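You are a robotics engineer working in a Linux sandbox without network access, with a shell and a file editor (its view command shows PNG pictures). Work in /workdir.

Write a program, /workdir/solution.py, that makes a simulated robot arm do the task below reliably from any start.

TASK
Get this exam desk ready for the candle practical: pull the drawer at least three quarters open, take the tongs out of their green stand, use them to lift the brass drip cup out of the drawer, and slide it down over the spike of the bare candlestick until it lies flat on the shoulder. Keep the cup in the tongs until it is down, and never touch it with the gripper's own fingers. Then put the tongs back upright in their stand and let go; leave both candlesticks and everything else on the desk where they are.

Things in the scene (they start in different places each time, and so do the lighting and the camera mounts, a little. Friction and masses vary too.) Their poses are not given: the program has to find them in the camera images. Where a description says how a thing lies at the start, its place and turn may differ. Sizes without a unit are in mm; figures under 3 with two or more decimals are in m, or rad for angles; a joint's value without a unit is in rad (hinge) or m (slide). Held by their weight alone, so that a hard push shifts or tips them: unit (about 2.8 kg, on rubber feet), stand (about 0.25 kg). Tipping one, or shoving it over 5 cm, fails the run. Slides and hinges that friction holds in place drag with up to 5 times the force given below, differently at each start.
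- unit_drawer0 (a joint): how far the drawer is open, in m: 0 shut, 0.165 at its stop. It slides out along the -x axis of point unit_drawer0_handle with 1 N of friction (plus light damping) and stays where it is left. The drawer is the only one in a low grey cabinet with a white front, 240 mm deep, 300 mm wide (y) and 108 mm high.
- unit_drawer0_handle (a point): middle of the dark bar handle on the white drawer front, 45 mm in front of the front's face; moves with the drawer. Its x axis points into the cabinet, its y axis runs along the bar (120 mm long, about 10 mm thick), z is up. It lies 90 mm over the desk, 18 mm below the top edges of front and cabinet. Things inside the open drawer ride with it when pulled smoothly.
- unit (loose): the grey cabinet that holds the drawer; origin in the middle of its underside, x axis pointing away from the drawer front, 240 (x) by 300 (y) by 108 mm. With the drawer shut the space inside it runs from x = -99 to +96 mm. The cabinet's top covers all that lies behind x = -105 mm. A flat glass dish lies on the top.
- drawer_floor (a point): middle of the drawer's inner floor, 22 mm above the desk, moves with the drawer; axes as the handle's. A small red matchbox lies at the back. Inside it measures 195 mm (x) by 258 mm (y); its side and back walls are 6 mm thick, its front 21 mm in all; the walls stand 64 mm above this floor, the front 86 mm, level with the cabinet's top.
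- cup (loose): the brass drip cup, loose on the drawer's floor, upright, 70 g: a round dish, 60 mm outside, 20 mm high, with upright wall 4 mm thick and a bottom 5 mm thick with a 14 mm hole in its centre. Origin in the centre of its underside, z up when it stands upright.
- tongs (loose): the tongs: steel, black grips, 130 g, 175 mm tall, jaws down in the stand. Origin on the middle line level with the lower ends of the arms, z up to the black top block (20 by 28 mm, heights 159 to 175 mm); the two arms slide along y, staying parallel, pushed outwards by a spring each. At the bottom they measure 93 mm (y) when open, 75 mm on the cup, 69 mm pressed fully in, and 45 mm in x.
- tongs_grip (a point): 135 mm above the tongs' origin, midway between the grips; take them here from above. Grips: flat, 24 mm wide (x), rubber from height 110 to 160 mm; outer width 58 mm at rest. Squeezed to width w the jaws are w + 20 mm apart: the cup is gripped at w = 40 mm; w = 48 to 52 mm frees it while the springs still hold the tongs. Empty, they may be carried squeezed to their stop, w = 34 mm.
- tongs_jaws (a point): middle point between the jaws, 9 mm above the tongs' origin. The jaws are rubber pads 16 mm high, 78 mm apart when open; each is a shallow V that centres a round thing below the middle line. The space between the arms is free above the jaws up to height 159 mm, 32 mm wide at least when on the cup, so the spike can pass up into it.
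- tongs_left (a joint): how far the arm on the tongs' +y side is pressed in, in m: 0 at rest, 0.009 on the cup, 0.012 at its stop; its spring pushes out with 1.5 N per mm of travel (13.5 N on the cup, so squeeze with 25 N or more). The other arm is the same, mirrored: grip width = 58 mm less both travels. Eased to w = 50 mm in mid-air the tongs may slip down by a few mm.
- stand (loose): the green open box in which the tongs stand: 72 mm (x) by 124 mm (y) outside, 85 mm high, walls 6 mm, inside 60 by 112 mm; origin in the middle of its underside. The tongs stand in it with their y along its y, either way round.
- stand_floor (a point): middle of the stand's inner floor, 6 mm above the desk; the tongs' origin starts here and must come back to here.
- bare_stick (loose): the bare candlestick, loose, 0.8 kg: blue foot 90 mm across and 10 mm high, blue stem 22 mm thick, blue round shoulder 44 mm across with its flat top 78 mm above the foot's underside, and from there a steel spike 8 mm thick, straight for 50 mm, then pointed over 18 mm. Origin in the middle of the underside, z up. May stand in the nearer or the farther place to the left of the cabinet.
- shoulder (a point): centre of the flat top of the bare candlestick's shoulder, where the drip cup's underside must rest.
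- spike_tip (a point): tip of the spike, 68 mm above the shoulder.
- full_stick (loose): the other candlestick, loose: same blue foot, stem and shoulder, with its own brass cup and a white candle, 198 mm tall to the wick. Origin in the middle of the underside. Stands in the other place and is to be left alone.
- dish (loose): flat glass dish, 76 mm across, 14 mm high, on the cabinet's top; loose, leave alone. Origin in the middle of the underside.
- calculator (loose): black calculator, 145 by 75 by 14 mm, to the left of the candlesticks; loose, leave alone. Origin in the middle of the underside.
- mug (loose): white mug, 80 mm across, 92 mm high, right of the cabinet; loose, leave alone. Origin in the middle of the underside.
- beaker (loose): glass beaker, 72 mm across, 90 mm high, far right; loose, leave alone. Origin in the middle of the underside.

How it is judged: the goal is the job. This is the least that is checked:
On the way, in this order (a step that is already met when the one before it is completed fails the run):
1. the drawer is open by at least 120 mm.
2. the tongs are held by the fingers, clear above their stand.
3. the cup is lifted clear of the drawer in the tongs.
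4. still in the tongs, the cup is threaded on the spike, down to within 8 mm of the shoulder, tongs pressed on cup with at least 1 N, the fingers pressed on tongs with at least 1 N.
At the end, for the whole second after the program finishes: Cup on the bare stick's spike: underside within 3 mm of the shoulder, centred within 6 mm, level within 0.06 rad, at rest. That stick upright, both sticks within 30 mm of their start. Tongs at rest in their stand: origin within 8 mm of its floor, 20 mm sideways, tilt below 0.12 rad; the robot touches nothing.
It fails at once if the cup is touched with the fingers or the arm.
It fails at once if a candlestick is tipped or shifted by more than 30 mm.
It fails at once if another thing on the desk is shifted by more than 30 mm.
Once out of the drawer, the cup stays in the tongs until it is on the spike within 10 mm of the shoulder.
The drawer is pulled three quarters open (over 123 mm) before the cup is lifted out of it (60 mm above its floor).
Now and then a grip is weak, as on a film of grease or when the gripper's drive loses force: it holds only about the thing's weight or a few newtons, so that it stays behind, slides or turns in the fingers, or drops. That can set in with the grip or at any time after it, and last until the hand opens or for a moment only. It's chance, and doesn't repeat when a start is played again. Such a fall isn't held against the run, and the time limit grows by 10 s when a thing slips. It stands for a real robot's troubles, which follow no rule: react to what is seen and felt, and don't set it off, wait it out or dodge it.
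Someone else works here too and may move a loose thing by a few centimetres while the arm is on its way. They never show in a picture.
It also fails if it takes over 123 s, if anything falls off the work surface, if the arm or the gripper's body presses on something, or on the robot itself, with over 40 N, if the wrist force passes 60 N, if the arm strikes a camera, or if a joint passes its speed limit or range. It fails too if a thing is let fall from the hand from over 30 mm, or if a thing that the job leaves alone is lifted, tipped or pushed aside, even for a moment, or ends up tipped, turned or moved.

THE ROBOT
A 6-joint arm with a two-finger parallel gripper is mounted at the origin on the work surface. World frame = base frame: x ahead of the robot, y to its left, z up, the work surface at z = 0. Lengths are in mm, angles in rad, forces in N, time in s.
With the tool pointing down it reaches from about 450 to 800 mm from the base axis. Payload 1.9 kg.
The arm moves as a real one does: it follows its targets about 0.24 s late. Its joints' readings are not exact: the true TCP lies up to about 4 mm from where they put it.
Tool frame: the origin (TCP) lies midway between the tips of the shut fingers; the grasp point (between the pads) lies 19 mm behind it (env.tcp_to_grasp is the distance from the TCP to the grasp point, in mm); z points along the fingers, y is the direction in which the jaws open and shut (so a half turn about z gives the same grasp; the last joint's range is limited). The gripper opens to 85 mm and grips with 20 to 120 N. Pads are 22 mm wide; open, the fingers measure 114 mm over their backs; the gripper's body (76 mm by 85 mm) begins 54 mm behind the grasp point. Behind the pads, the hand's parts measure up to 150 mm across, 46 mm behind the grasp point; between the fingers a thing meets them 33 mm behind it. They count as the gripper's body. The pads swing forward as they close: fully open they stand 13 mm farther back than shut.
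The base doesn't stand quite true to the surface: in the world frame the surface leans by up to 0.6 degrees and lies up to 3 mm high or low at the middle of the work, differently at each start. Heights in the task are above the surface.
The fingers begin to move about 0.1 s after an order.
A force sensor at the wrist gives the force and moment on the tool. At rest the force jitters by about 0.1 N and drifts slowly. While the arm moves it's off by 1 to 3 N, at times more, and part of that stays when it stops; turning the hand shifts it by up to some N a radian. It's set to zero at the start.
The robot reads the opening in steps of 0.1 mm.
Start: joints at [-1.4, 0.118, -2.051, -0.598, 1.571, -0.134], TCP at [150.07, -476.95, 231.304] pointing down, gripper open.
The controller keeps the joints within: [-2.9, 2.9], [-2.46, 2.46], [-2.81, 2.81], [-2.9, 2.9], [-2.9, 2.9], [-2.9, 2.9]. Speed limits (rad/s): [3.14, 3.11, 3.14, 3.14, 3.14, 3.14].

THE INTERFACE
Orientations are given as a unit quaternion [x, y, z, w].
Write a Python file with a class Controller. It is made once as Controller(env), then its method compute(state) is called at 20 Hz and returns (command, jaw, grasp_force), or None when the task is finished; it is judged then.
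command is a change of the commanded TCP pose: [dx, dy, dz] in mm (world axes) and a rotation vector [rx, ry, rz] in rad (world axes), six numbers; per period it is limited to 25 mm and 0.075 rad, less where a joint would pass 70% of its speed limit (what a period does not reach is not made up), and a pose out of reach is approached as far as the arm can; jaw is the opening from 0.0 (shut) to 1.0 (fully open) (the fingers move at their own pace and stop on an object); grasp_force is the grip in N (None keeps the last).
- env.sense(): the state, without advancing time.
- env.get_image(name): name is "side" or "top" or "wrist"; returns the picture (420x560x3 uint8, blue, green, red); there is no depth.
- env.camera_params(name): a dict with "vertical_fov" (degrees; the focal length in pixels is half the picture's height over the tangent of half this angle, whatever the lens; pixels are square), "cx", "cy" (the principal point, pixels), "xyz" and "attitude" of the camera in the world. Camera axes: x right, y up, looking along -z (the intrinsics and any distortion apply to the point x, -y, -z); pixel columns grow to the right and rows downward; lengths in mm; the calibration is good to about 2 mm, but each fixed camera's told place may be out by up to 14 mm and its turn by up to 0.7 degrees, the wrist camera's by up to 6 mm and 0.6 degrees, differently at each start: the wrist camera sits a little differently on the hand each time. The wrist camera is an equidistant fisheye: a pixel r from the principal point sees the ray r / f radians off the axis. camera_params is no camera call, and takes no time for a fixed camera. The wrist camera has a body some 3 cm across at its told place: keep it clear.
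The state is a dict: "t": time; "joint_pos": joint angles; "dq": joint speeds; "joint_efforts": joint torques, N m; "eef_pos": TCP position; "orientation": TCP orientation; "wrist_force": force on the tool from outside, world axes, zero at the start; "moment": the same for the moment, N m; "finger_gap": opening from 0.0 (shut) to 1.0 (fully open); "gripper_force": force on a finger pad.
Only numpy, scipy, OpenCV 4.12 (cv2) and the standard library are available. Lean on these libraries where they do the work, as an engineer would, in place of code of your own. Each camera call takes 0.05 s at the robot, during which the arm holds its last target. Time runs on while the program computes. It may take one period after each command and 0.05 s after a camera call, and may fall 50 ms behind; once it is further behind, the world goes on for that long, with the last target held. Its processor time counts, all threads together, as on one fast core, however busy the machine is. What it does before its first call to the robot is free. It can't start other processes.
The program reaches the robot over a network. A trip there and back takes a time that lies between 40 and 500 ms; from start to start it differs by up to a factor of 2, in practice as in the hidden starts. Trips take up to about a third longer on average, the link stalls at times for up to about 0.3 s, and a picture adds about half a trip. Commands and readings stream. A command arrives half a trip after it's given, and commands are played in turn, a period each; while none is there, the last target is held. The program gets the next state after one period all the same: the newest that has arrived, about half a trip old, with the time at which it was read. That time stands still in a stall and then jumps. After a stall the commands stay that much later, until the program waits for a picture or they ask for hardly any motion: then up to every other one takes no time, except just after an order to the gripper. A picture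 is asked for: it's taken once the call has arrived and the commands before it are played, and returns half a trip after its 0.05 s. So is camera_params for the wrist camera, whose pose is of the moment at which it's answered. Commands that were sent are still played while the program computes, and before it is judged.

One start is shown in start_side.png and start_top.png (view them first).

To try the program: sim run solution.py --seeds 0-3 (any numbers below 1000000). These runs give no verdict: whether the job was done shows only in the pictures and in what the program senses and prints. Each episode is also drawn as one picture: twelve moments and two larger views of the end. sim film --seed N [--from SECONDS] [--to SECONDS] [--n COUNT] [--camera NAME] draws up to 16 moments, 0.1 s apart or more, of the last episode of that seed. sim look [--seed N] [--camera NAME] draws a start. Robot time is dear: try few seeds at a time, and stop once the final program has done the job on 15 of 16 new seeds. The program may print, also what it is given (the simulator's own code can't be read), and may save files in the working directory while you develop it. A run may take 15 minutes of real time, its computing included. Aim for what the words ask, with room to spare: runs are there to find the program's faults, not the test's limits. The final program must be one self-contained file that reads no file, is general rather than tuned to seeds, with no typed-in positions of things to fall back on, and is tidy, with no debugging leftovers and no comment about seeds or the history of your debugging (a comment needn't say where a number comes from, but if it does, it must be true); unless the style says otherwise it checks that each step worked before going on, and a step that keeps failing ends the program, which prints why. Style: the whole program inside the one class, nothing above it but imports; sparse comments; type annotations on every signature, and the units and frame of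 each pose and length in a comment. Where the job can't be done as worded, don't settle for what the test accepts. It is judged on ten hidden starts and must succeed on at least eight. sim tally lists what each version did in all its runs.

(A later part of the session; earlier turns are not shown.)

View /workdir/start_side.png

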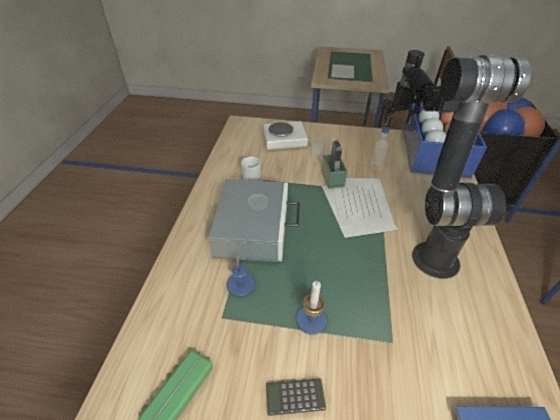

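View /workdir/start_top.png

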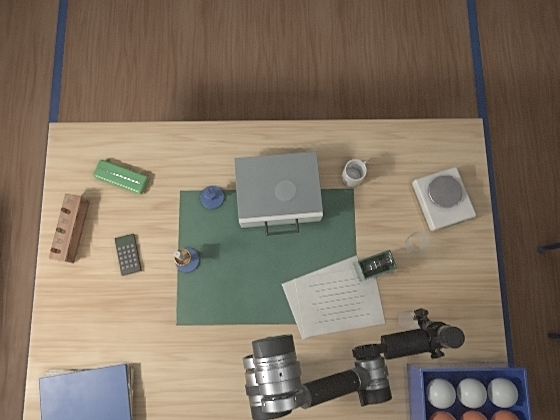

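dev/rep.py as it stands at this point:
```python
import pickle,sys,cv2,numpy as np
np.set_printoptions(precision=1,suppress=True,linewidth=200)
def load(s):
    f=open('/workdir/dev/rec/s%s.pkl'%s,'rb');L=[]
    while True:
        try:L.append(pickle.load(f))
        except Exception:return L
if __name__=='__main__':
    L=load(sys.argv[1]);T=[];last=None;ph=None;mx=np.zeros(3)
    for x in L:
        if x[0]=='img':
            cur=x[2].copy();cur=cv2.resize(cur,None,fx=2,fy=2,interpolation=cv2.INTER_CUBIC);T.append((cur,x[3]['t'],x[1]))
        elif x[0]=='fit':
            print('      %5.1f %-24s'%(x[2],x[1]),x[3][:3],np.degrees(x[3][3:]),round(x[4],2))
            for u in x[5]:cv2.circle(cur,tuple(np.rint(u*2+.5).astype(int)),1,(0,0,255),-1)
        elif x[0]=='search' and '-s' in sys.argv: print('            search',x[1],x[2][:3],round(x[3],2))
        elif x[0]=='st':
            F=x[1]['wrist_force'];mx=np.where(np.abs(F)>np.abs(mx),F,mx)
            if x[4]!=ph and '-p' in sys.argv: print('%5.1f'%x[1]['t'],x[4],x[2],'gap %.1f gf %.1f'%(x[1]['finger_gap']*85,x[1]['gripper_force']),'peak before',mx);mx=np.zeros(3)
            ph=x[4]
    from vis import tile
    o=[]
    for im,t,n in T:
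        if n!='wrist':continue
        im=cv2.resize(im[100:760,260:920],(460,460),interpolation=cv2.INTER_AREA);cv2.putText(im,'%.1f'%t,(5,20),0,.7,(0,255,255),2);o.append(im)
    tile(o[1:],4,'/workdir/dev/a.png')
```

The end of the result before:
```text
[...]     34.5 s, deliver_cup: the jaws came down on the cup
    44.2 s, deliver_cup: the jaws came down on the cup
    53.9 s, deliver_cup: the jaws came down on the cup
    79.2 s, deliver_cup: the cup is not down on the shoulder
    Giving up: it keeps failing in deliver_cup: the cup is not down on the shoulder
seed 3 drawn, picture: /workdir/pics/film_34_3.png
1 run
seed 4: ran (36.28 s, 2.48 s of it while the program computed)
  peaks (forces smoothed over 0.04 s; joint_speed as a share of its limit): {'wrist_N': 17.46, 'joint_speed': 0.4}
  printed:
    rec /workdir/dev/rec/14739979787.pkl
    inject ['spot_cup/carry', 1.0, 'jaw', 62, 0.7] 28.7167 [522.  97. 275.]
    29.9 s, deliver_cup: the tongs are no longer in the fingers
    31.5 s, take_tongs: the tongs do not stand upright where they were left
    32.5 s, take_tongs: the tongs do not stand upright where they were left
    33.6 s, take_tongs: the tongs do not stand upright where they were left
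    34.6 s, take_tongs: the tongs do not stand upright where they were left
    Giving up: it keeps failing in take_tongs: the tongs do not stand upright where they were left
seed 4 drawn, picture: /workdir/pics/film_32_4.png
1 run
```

```bash
cd /workdir; for s in 4 3 2 1; do echo "== $s"; python3 dev/rep.py $s -p | awk '$1>27' | cut -c1-150 | grep -v -E "set_width|/rise/|carry/move" ; cp dev/a.png dev/a$s.png; done; python3 -c "
import cv2,numpy as np
for s in (1,2,3,4):
    a=cv2.imread(f'dev/a{s}.png')[460:];cv2.imwrite(f'dev/a{s}.png',cv2.resize(a,None,fx=.8,fy=.8,interpolation=cv2.INTER_AREA))"
```

View /workdir/dev/a1.png

View /workdir/dev/a2.png

View /workdir/dev/a3.png

View /workdir/dev/a4.png

```text
== 4
 29.1 deliver_cup/take_cup/spot_cup/look/hold [536.9 142.6 274.5] gap 40.9 gf 12.3 peak before [ 2.2 -3.1 -3.4]
 29.6 deliver_cup/take_tongs/inspect_tongs/move [536.  141.8 274.2] gap 62.0 gf 0.0 peak before [ 1.5 -1.9 -1.7]
 30.7 deliver_cup/take_tongs/inspect_tongs/look/hold [458.5  72.7 244.7] gap 85.0 gf 0.0 peak before [ 1.7  1.2 -1.3]
 34.3  [458.5  72.7 244.7] gap 85.0 gf 0.0 peak before [ 1.2 -0.8  1.4]
== 3
 28.7 deliver_cup/take_cup/spot_cup/look/hold [454.6  36.1 268.7] gap 37.3 gf 14.9 peak before [ 2.4  3.1 -3.3]
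       29.7 measure_grip             [   0.5    0.7 -137.9] [ 0.3 -0.5  0. ] 0.94
       29.7 find_cup                 [451.2  26.2  17.8] [0.  0.  1.7] 0.83
 31.9 deliver_cup/take_cup/look/hold [451.9  26.3 184. ] gap 50.0 gf 5.7 peak before [-1.1  0.2 -1.7]
       32.7 measure_grip             [   0.2    0.6 -136.5] [ 0.4 -0.5  0. ] 0.94
       32.7 find_cup                 [451.3  24.6  17.8] [0.  0.  1.7] 0.66
 32.9 deliver_cup/take_cup/lower [452.3  24.8 180.5] gap 50.0 gf 5.7 peak before [-0.5 -0.3 -1.5]
 37.2 deliver_cup/take_cup/spot_cup/look/hold [422.3  24.  358.2] gap 37.3 gf 14.9 peak before [-0.5 -0.3 -1.6]
       38.1 measure_grip             [   1.7    1.9 -138.3] [ 0.8 -1.2  0. ] 0.7
       38.1 find_cup                 [450.5  20.9  17.8] [0.  0.  1.7] 0.63
 41.4 deliver_cup/take_cup/look/hold [451.6  21.  184.4] gap 50.0 gf 5.7 peak before [-0.4 -0.3 -1.3]
       42.2 measure_grip             [   1.3    1.8 -136.2] [ 0.8 -1.1  0. ] 0.61
       42.2 find_cup                 [451.5  24.8  17.8] [0.  0.  1.7] 0.63
 42.5 deliver_cup/take_cup/lower [452.8  25.  180.3] gap 50.0 gf 5.7 peak before [-0.5 -0.3 -1.6]
 46.8 deliver_cup/take_cup/spot_cup/look/hold [422.8  24.2 357.9] gap 37.3 gf 15.0 peak before [-0.4 -0.1 -1.8]
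       47.7 measure_grip             [   1.7    1.7 -135.7] [ 0.7 -1.1  0. ] 0.68
       47.7 find_cup                 [450.6  20.5  17.8] [0.  0.  1.7] 0.64
 51.0 deliver_cup/take_cup/look/hold [451.7  20.6 181.8] gap 50.0 gf 5.7 peak before [-0.4  0.5 -1.5]
       51.9 measure_grip             [   1.3    1.7 -134.1] [ 0.8 -1.2  0. ] 0.62
       51.9 find_cup                 [451.3  25.   17.8] [0.  0.  1.7] 0.63
 52.2 deliver_cup/take_cup/lower [452.7  25.2 178.1] gap 50.0 gf 5.7 peak before [-0.4  0.3 -1.4]
 56.5 deliver_cup/take_cup/spot_cup/look/hold [422.7  24.4 355.8] gap 37.3 gf 15.0 peak before [-0.4 -0.3 -1.7]
       57.4 measure_grip             [   1.7    2.4 -134.5] [ 1.  -1.3  0. ] 0.66
       57.4 find_cup                 [451.2  21.1  17.8] [0.  0.  1.7] 0.51
 60.6 deliver_cup/take_cup/look/hold [452.6  21.1 180.6] gap 49.5 gf 6.3 peak before [-0.5  0.5 -1.6]
       61.6 measure_grip             [   1.4    2.3 -132.8] [ 1.1 -1.3  0. ] 0.63
       61.6 find_cup                 [451.3  25.2  17.8] [0.  0.  1.7] 0.65
 61.9 deliver_cup/take_cup/lower [453.   25.4 176.9] gap 50.0 gf 5.8 peak before [-0.5  0.2 -1.4]
 63.6 deliver_cup/take_cup/move [453.   25.4 161.8] gap 50.0 gf 5.2 peak before [-1.1 -1.1  7.9]
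 64.9 deliver_cup/take_cup/move [453.   25.4 166.2] gap 38.8 gf 28.5 peak before [-0.8 -0.4 -2. ]
 65.4 deliver_cup/take_cup/look/hold [453.   25.4 185.7] gap 38.8 gf 28.3 peak before [-0.8  0.6 -2.4]
       66.3 measure_grip             [   1.2    2.3 -135.5] [ 1.  -1.3  0. ] 0.63
       66.3 measure_cup              [   5.3    1.5 -138.1] [ 1.  -1.3  0. ] 0.45
 69.3 deliver_cup/thread_cup/look/hold [607.1 235.6 355.9] gap 38.8 gf 28.4 peak before [-2.4  1.9 -2.9]
       70.2 measure_grip             [   0.7    2.7 -134.2] [ 1.2 -1.2  0. ] 0.6
       70.2 measure_cup              [   4.3    1.1 -136.8] [ 1.2 -1.2  0. ] 0.48
       70.2 find_stick               [591.1 320.2  -1.2] [0. 0. 0.] 1.0
       70.2 find_stick               [591.2 320.5  -4.3] [-0.2 -0.1  0. ] 0.84
 70.6 deliver_cup/thread_cup/look/hold [606.3 253.4 354.6] gap 38.8 gf 28.4 peak before [-0.6 -0.7 -2.3]
       71.5 measure_grip             [   0.7    2.7 -134.3] [ 1.2 -1.2  0. ] 0.57
       71.5 measure_cup              [   5.5    1.1 -136.9] [ 1.2 -1.2  0. ] 0.49
       71.5 find_stick               [591.  320.   -1.6] [-0.2 -0.1  0. ] 1.0
       71.5 find_stick               [591.1 320.2  -3.4] [-0.1 -0.2  0. ] 0.85
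 73.0 deliver_cup/thread_cup/look/hold [589.  317.6 291.9] gap 38.8 gf 28.6 peak before [-1.9 -1.7 -2.8]
       73.8 measure_grip             [   0.8    2.7 -134.5] [ 1.1 -1.2  0. ] 0.63
       73.8 measure_cup              [   5.6    3.9 -137.1] [ 1.1 -1.2  0. ] 0.52
       73.8 check_stick_unmoved      [591.1 319.9  -3.4] [-0.1 -0.2  0. ] 1.0
 74.1 deliver_cup/thread_cup/lower [591.9 317.7 286.6] gap 38.8 gf 28.4 peak before [-0.6 -0.4 -2.3]
 77.8 deliver_cup/seat_cup/lower [591.9 317.7 218.9] gap 38.8 gf 28.6 peak before [-1.2  1.4 -2.5]
 78.3 deliver_cup/seat_cup/look/hold [591.9 317.7 223.3] gap 38.8 gf 29.6 peak before [-4.2  1.1  8.4]
       79.2 measure_grip             [   1.5    3.4 -134.2] [ 1.4 -1.5  0. ] 0.61
       79.2 measure_cup              [   6.2    2.5 -136.7] [ 1.4 -1.5  0. ] 0.4
 78.8  [591.9 317.7 223.3] gap 38.8 gf 31.5 peak before [-8.   0.5 19.7]
== 2
       27.4 measure_grip             [  -0.7   -0.3 -137.7] [-0.1  0.   0. ] 0.76
 29.5 deliver_cup/take_cup/spot_cup/look/hold [466.7 -64.1 270.2] gap 37.3 gf 15.0 peak before [ 2.3 -1.5 -2.6]
       30.4 measure_grip             [  -1.2    0.1 -137.9] [0.1 0.2 0. ] 0.98
       30.4 find_cup                 [485.6 -34.8  19.4] [ 0.   0.  -4.8] 0.91
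 32.8 deliver_cup/take_cup/look/hold [486.4 -34.8 185.7] gap 45.0 gf 9.4 peak before [-0.6  0.4 -1.4]
       33.9 measure_grip             [  -1.1    0.1 -137. ] [ 0.1 -0.1  0. ] 0.98
       33.9 find_cup                 [484.9 -35.5  19.4] [ 0.   0.  -4.8] 0.76
 34.0 deliver_cup/take_cup/lower [486.2 -35.4 182.7] gap 50.0 gf 5.8 peak before [-0.2  0.3 -1.4]
 37.9 deliver_cup/take_cup/move [486.2 -35.4 156.7] gap 50.0 gf 5.5 peak before [-0.7  0.9  7.6]
 39.1 deliver_cup/take_cup/move [486.2 -35.4 161.1] gap 40.4 gf 14.3 peak before [-0.5  0.5 -2.2]
 39.6 deliver_cup/take_cup/look/hold [486.2 -35.4 180.6] gap 38.9 gf 28.3 peak before [-0.4  0.5 -2.5]
       40.6 measure_grip             [  -2.1   -0.5 -137.3] [-0.1  0.3  0. ] 0.83
       40.6 measure_cup              [  -0.5    0.1 -139.9] [-0.1  0.3  0. ] 0.77
 43.6 deliver_cup/thread_cup/look/hold [659.9 130.2 357.7] gap 48.8 gf 6.6 peak before [-1.5  2.6 -4. ]
       44.6 measure_grip             [  -1.7   -0.5 -137.3] [-0.1  0.2  0. ] 0.91
       44.6 measure_cup              [   5.     1.4 -139.8] [-0.1  0.2  0. ] 0.3
 47.0 deliver_cup/take_cup/spot_cup/look/hold [518.1  22.6 357.3] gap 37.0 gf 15.4 peak before [-2.8  2.8 -3.3]
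       48.0 measure_grip             [  -1.3   -0.7 -137. ] [-0.2  0.1  0. ] 0.97
       48.0 find_cup                 [519.4 -27.4  19.4] [ 0.   0.  -4.8] 0.62
 51.4 deliver_cup/take_cup/look/hold [520.3 -27.3 184.7] gap 49.0 gf 6.5 peak before [-0.8  0.7 -2. ]
       52.4 measure_grip             [  -1.3   -0.7 -135.4] [-0.2  0.1  0. ] 0.9
       52.4 find_cup                 [516.9 -26.2  19.4] [ 0.   0.  -4.8] 0.57
 52.6 deliver_cup/take_cup/lower [518. -26. 181.] gap 50.0 gf 5.7 peak before [ 0.2  0.6 -1.4]
 56.1 deliver_cup/take_cup/move [518.  -26.  155.8] gap 50.0 gf 5.6 peak before [-0.9  0.9  4.4]
 57.5 deliver_cup/take_cup/move [518.  -26.  160.2] gap 38.5 gf 25.6 peak before [ 1.1  0.6 -2.3]
 58.0 deliver_cup/take_cup/look/hold [518.  -26.  179.7] gap 38.3 gf 29.6 peak before [-0.3  0.7 -2.3]
       58.8 measure_grip             [  -1.9   -1.  -136.6] [-0.3  0.2  0. ] 0.86
       58.8 measure_cup              [  -4.8   -1.7 -139.2] [-0.3  0.2  0. ] 0.47
 61.9 deliver_cup/thread_cup/look/hold [659.8 130.  356.9] gap 38.3 gf 29.6 peak before [-1.6  1.7 -3.8]
       62.8 measure_grip             [  -1.8   -1.  -137.1] [-0.3  0.   0. ] 0.89
       62.8 measure_cup              [  -4.7   -1.3 -139.7] [-0.3  0.   0. ] 0.39
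       62.8 find_stick               [639.5 205.2   0.3] [0. 0. 0.] 1.0
       62.8 find_stick               [639.3 205.4  -2.7] [0.4 0.2 0. ] 0.92
 63.2 deliver_cup/thread_cup/look/hold [647.1 131.8 357.4] gap 38.3 gf 29.6 peak before [-0.7  0.5 -2.2]
       64.2 measure_grip             [  -1.8   -0.9 -137.1] [-0.3  0.1  0. ] 0.89
       64.2 measure_cup              [  -4.5   -1.5 -139.7] [-0.3  0.1  0. ] 0.41
       64.2 find_stick               [639.2 204.4  -0.7] [0.4 0.2 0. ] 1.0
       64.2 find_stick               [639.3 204.6  -3.4] [ 0.4 -0.1  0. ] 0.95
 65.6 deliver_cup/thread_cup/look/hold [638.5 208.  294.5] gap 38.3 gf 29.7 peak before [-2.  1. -3.]
       66.6 measure_grip             [  -1.8   -0.9 -137.1] [-0.3  0.   0. ] 0.9
       66.6 measure_cup              [  -4.8   -1.7 -139.7] [-0.3  0.   0. ] 0.42
       66.6 check_stick_unmoved      [638.9 204.7  -3.4] [ 0.4 -0.1  0. ] 1.0
 66.9 deliver_cup/thread_cup/lower [638.4 208.4 289. ] gap 38.3 gf 29.6 peak before [-0.6  0.6 -2.2]
 70.7 deliver_cup/seat_cup/lower [638.4 208.4 221.3] gap 38.3 gf 29.6 peak before [-1.   0.9 -2.8]
 74.7 deliver_cup/seat_cup/look/hold [638.4 208.4 201.5] gap 38.3 gf 29.6 peak before [-1.1 -0.7 -2.3]
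       75.6 measure_grip             [  -2.    -0.9 -137. ] [-0.2  0.1  0. ] 0.83
       75.6 measure_cup              [  -4.8   -1.7 -139.6] [-0.2  0.1  0. ] 0.4
 75.1 deliver_cup/seat_cup/lower [638.4 208.4 201.3] gap 38.3 gf 29.6 peak before [-0.9  0.3 -2.2]
 76.5 deliver_cup/seat_cup/look/hold [638.4 208.4 201.9] gap 38.3 gf 29.7 peak before [-1.9 -1.2  4.1]
       77.5 measure_grip             [  -2.3   -0.8 -137.2] [-0.2  0.2  0. ] 0.82
       77.5 measure_cup              [  -4.8   -2.6 -139.8] [-0.2  0.2  0. ] 0.37
 78.6 deliver_cup/seat_cup/move [638.4 208.4 200.4] gap 48.5 gf 6.7 peak before [-0.7  0.8 -1.6]
 80.0 deliver_cup/seat_cup/look/hold [638.4 208.4 231.8] gap 47.1 gf 7.7 peak before [-0.8  1.  -1.8]
       81.0 find_cup                 [641.2 210.8  74.6] [ 0.4 -0.1  0. ] 0.46
 83.7 deliver_cup/take_cup/spot_cup/look/hold [613.2 213.4 357.4] gap 37.3 gf 15.3 peak before [-1.4  2.4 -2.8]
       84.7 measure_grip             [  -1.2   -0.8 -136.5] [-0.3  0.1  0. ] 0.96
       84.7 find_cup                 [630.5 202.9  19.4] [ 0.   0.  -4.8] 0.39
       84.7 find_cup                 [622.7 199.7  -2.6] [ 0.   0.  -4.8] 0.41
       84.7 find_cup                 [642.2 208.2 105.4] [ 0.   0.  -4.8] 0.5
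       84.7 find_cup                 [637.5 207.1  74.6] [ 0.   0.  -4.8] 0.48
 89.0 deliver_cup/take_cup/look/hold [637.4 208.1 239.4] gap 47.4 gf 7.4 peak before [-0.9  1.  -1.3]
       90.1 measure_grip             [  -1.4   -0.6 -135.1] [-0.1 -0.1  0. ] 0.92
       90.1 find_cup                 [640.2 209.9  74.6] [ 0.   0.  -4.8] 0.35
 89.5  [637.4 208.1 239.4] gap 50.0 gf 5.7 peak before [-0.9  0.9 -1.3]
== 1
 27.4 deliver_cup/take_tongs/move [ 394.1 -270.3  145.4] gap 37.5 gf 16.2 peak before [ 1.4  1.8 12.9]
 27.9 deliver_cup/take_tongs/look/hold [ 394.1 -270.3  166.9] gap 37.3 gf 14.9 peak before [ 2.4  0.9 10.8]
       28.8 measure_grip             [  -3.3    0.4 -138.6] [0.2 0.8 0. ] 0.79
 31.1 deliver_cup/take_cup/spot_cup/look/hold [468.4  94.7 274. ] gap 37.3 gf 14.9 peak before [-3.4  2.1 -3.4]
       31.9 measure_grip             [  -3.1    0.3 -138.9] [0.2 0.7 0. ] 0.86
       31.9 find_cup                 [472.9  84.   22.4] [0.  0.  6.6] 0.93
 34.2 deliver_cup/take_cup/look/hold [474.3  84.3 189.6] gap 50.0 gf 5.7 peak before [ 1.3  1.2 -1.6]
       35.1 measure_grip             [  -3.1    0.4 -136.7] [0.2 0.8 0. ] 0.92
       35.1 find_cup                 [472.4  83.1  22.4] [0.  0.  6.6] 0.73
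 35.3 deliver_cup/take_cup/lower [473.7  83.4 185.4] gap 50.0 gf 5.6 peak before [ 0.8  1.3 -1.6]
 39.2 deliver_cup/take_cup/move [473.7  83.4 158.2] gap 50.0 gf 5.7 peak before [1.  1.7 7.7]
 40.6 deliver_cup/take_cup/move [473.7  83.4 162.7] gap 39.5 gf 16.7 peak before [ 0.5  1.6 -2.2]
 41.1 deliver_cup/take_cup/look/hold [473.7  83.4 182.2] gap 38.5 gf 28.7 peak before [ 0.4  1.5 -2.4]
       42.0 measure_grip             [  -2.8    0.9 -136. ] [0.4 0.5 0. ] 0.96
 41.5 deliver_cup/take_cup/let_go_if_slipped/set_tongs_down/lower [473.7  83.4 180.3] gap 54.1 gf 2.8 peak before [ 0.6  1.6 -2.2]
 44.2 deliver_cup/take_cup/let_go_if_slipped/set_tongs_down/hold [473.7  83.4 160.1] gap 38.6 gf 28.3 peak before [-1.5  1.7  7.3]
 47.5 deliver_cup/take_tongs/inspect_tongs/move [472.6  83.3 242.4] gap 85.0 gf 0.0 peak before [1.4 1.7 1.5]
 48.1 deliver_cup/take_tongs/inspect_tongs/look/hold [419.2  76.8 242.4] gap 85.0 gf 0.0 peak before [1.  1.9 1.3]
       49.0 inspect_tongs            [476.4  83.8  22.4] [0.  0.  5.8] 0.66
 48.5 deliver_cup/take_tongs/move [420.   76.9 241.9] gap 85.0 gf 0.0 peak before [ 2.4  2.1 -0.5]
 49.9 deliver_cup/take_tongs/look/hold [476.4  83.8 207.4] gap 85.0 gf 0.0 peak before [0.6 1.3 0.5]
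 50.3 deliver_cup/take_tongs/move [476.4  83.8 207.1] gap 85.0 gf 0.0 peak before [1.2 2.  0.7]
 51.7 deliver_cup/take_tongs/hold [476.4  83.8 157.4] gap 85.0 gf 0.0 peak before [1.3 1.7 0.8]
 54.0 deliver_cup/take_tongs/move [476.4  83.8 161.2] gap 38.8 gf 27.0 peak before [ 1.4  2.  12.5]
 54.5 deliver_cup/take_tongs/look/hold [476.4  83.8 182.7] gap 38.8 gf 27.4 peak before [2.1 1.9 8.7]
       55.3 measure_grip             [  -3.5    0.4 -140.3] [0.2 0.7 0. ] 0.76
 56.9 deliver_cup/take_cup/spot_cup/look/hold [447.6  80.2 360.6] gap 38.6 gf 28.4 peak before [ 0.6  2.1 -2.5]
       57.7 measure_grip             [  -3.3    0.5 -140.2] [0.2 0.6 0. ] 0.83
       57.7 find_cup                 [400.1  86.   22.4] [0.  0.  6.6] 0.37
       57.7 find_cup                 [411.7  65.9   0.4] [0.  0.  6.6] 0.36
       57.7 find_cup                 [400.4  71.2 108.4] [0.  0.  6.6] 0.45
       57.7 find_cup                 [393.  70.  78.] [0.  0.  6.6] 0.47
 58.5 deliver_cup/take_cup/spot_cup/look/hold [378.2  72.1 360.5] gap 38.6 gf 28.4 peak before [ 1.1  1.7 -2. ]
       59.4 measure_grip             [  -6.1    0.3 -139.1] [0.2 1.8 0. ] 0.7
       59.4 find_cup                 [333.2  39.9  22.4] [0.  0.  6.6] 0.41
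       59.4 find_cup                 [337.9  60.7   0.4] [0.  0.  6.6] 0.41
       59.4 find_cup                 [333.8  61.4 108.4] [0.  0.  6.6] 0.4
       59.4 find_cup                 [323.  61.  78.] [0.  0.  6.6] 0.51
 60.5 deliver_cup/take_cup/spot_cup/look/hold [527.1  89.4 359.5] gap 38.6 gf 28.4 peak before [-1.3  1.7 -4.5]
       61.3 measure_grip             [  -3.5    0.5 -139.8] [0.2 0.9 0. ] 0.71
       61.3 find_cup                 [488.5  59.4  22.4] [0.  0.  6.6] 0.41
       61.3 find_cup                 [435.9 -31.9   0.4] [0.  0.  6.6] 0.48
       61.3 find_cup                 [485.9  78.5 108.4] [0.  0.  6.6] 0.43
       61.3 find_cup                 [477.   77.7  78. ] [0.  0.  6.6] 0.44
 61.0  [527.1  89.4 359.5] gap 38.6 gf 28.4 peak before [ 1.1  2.6 -2.9]
```

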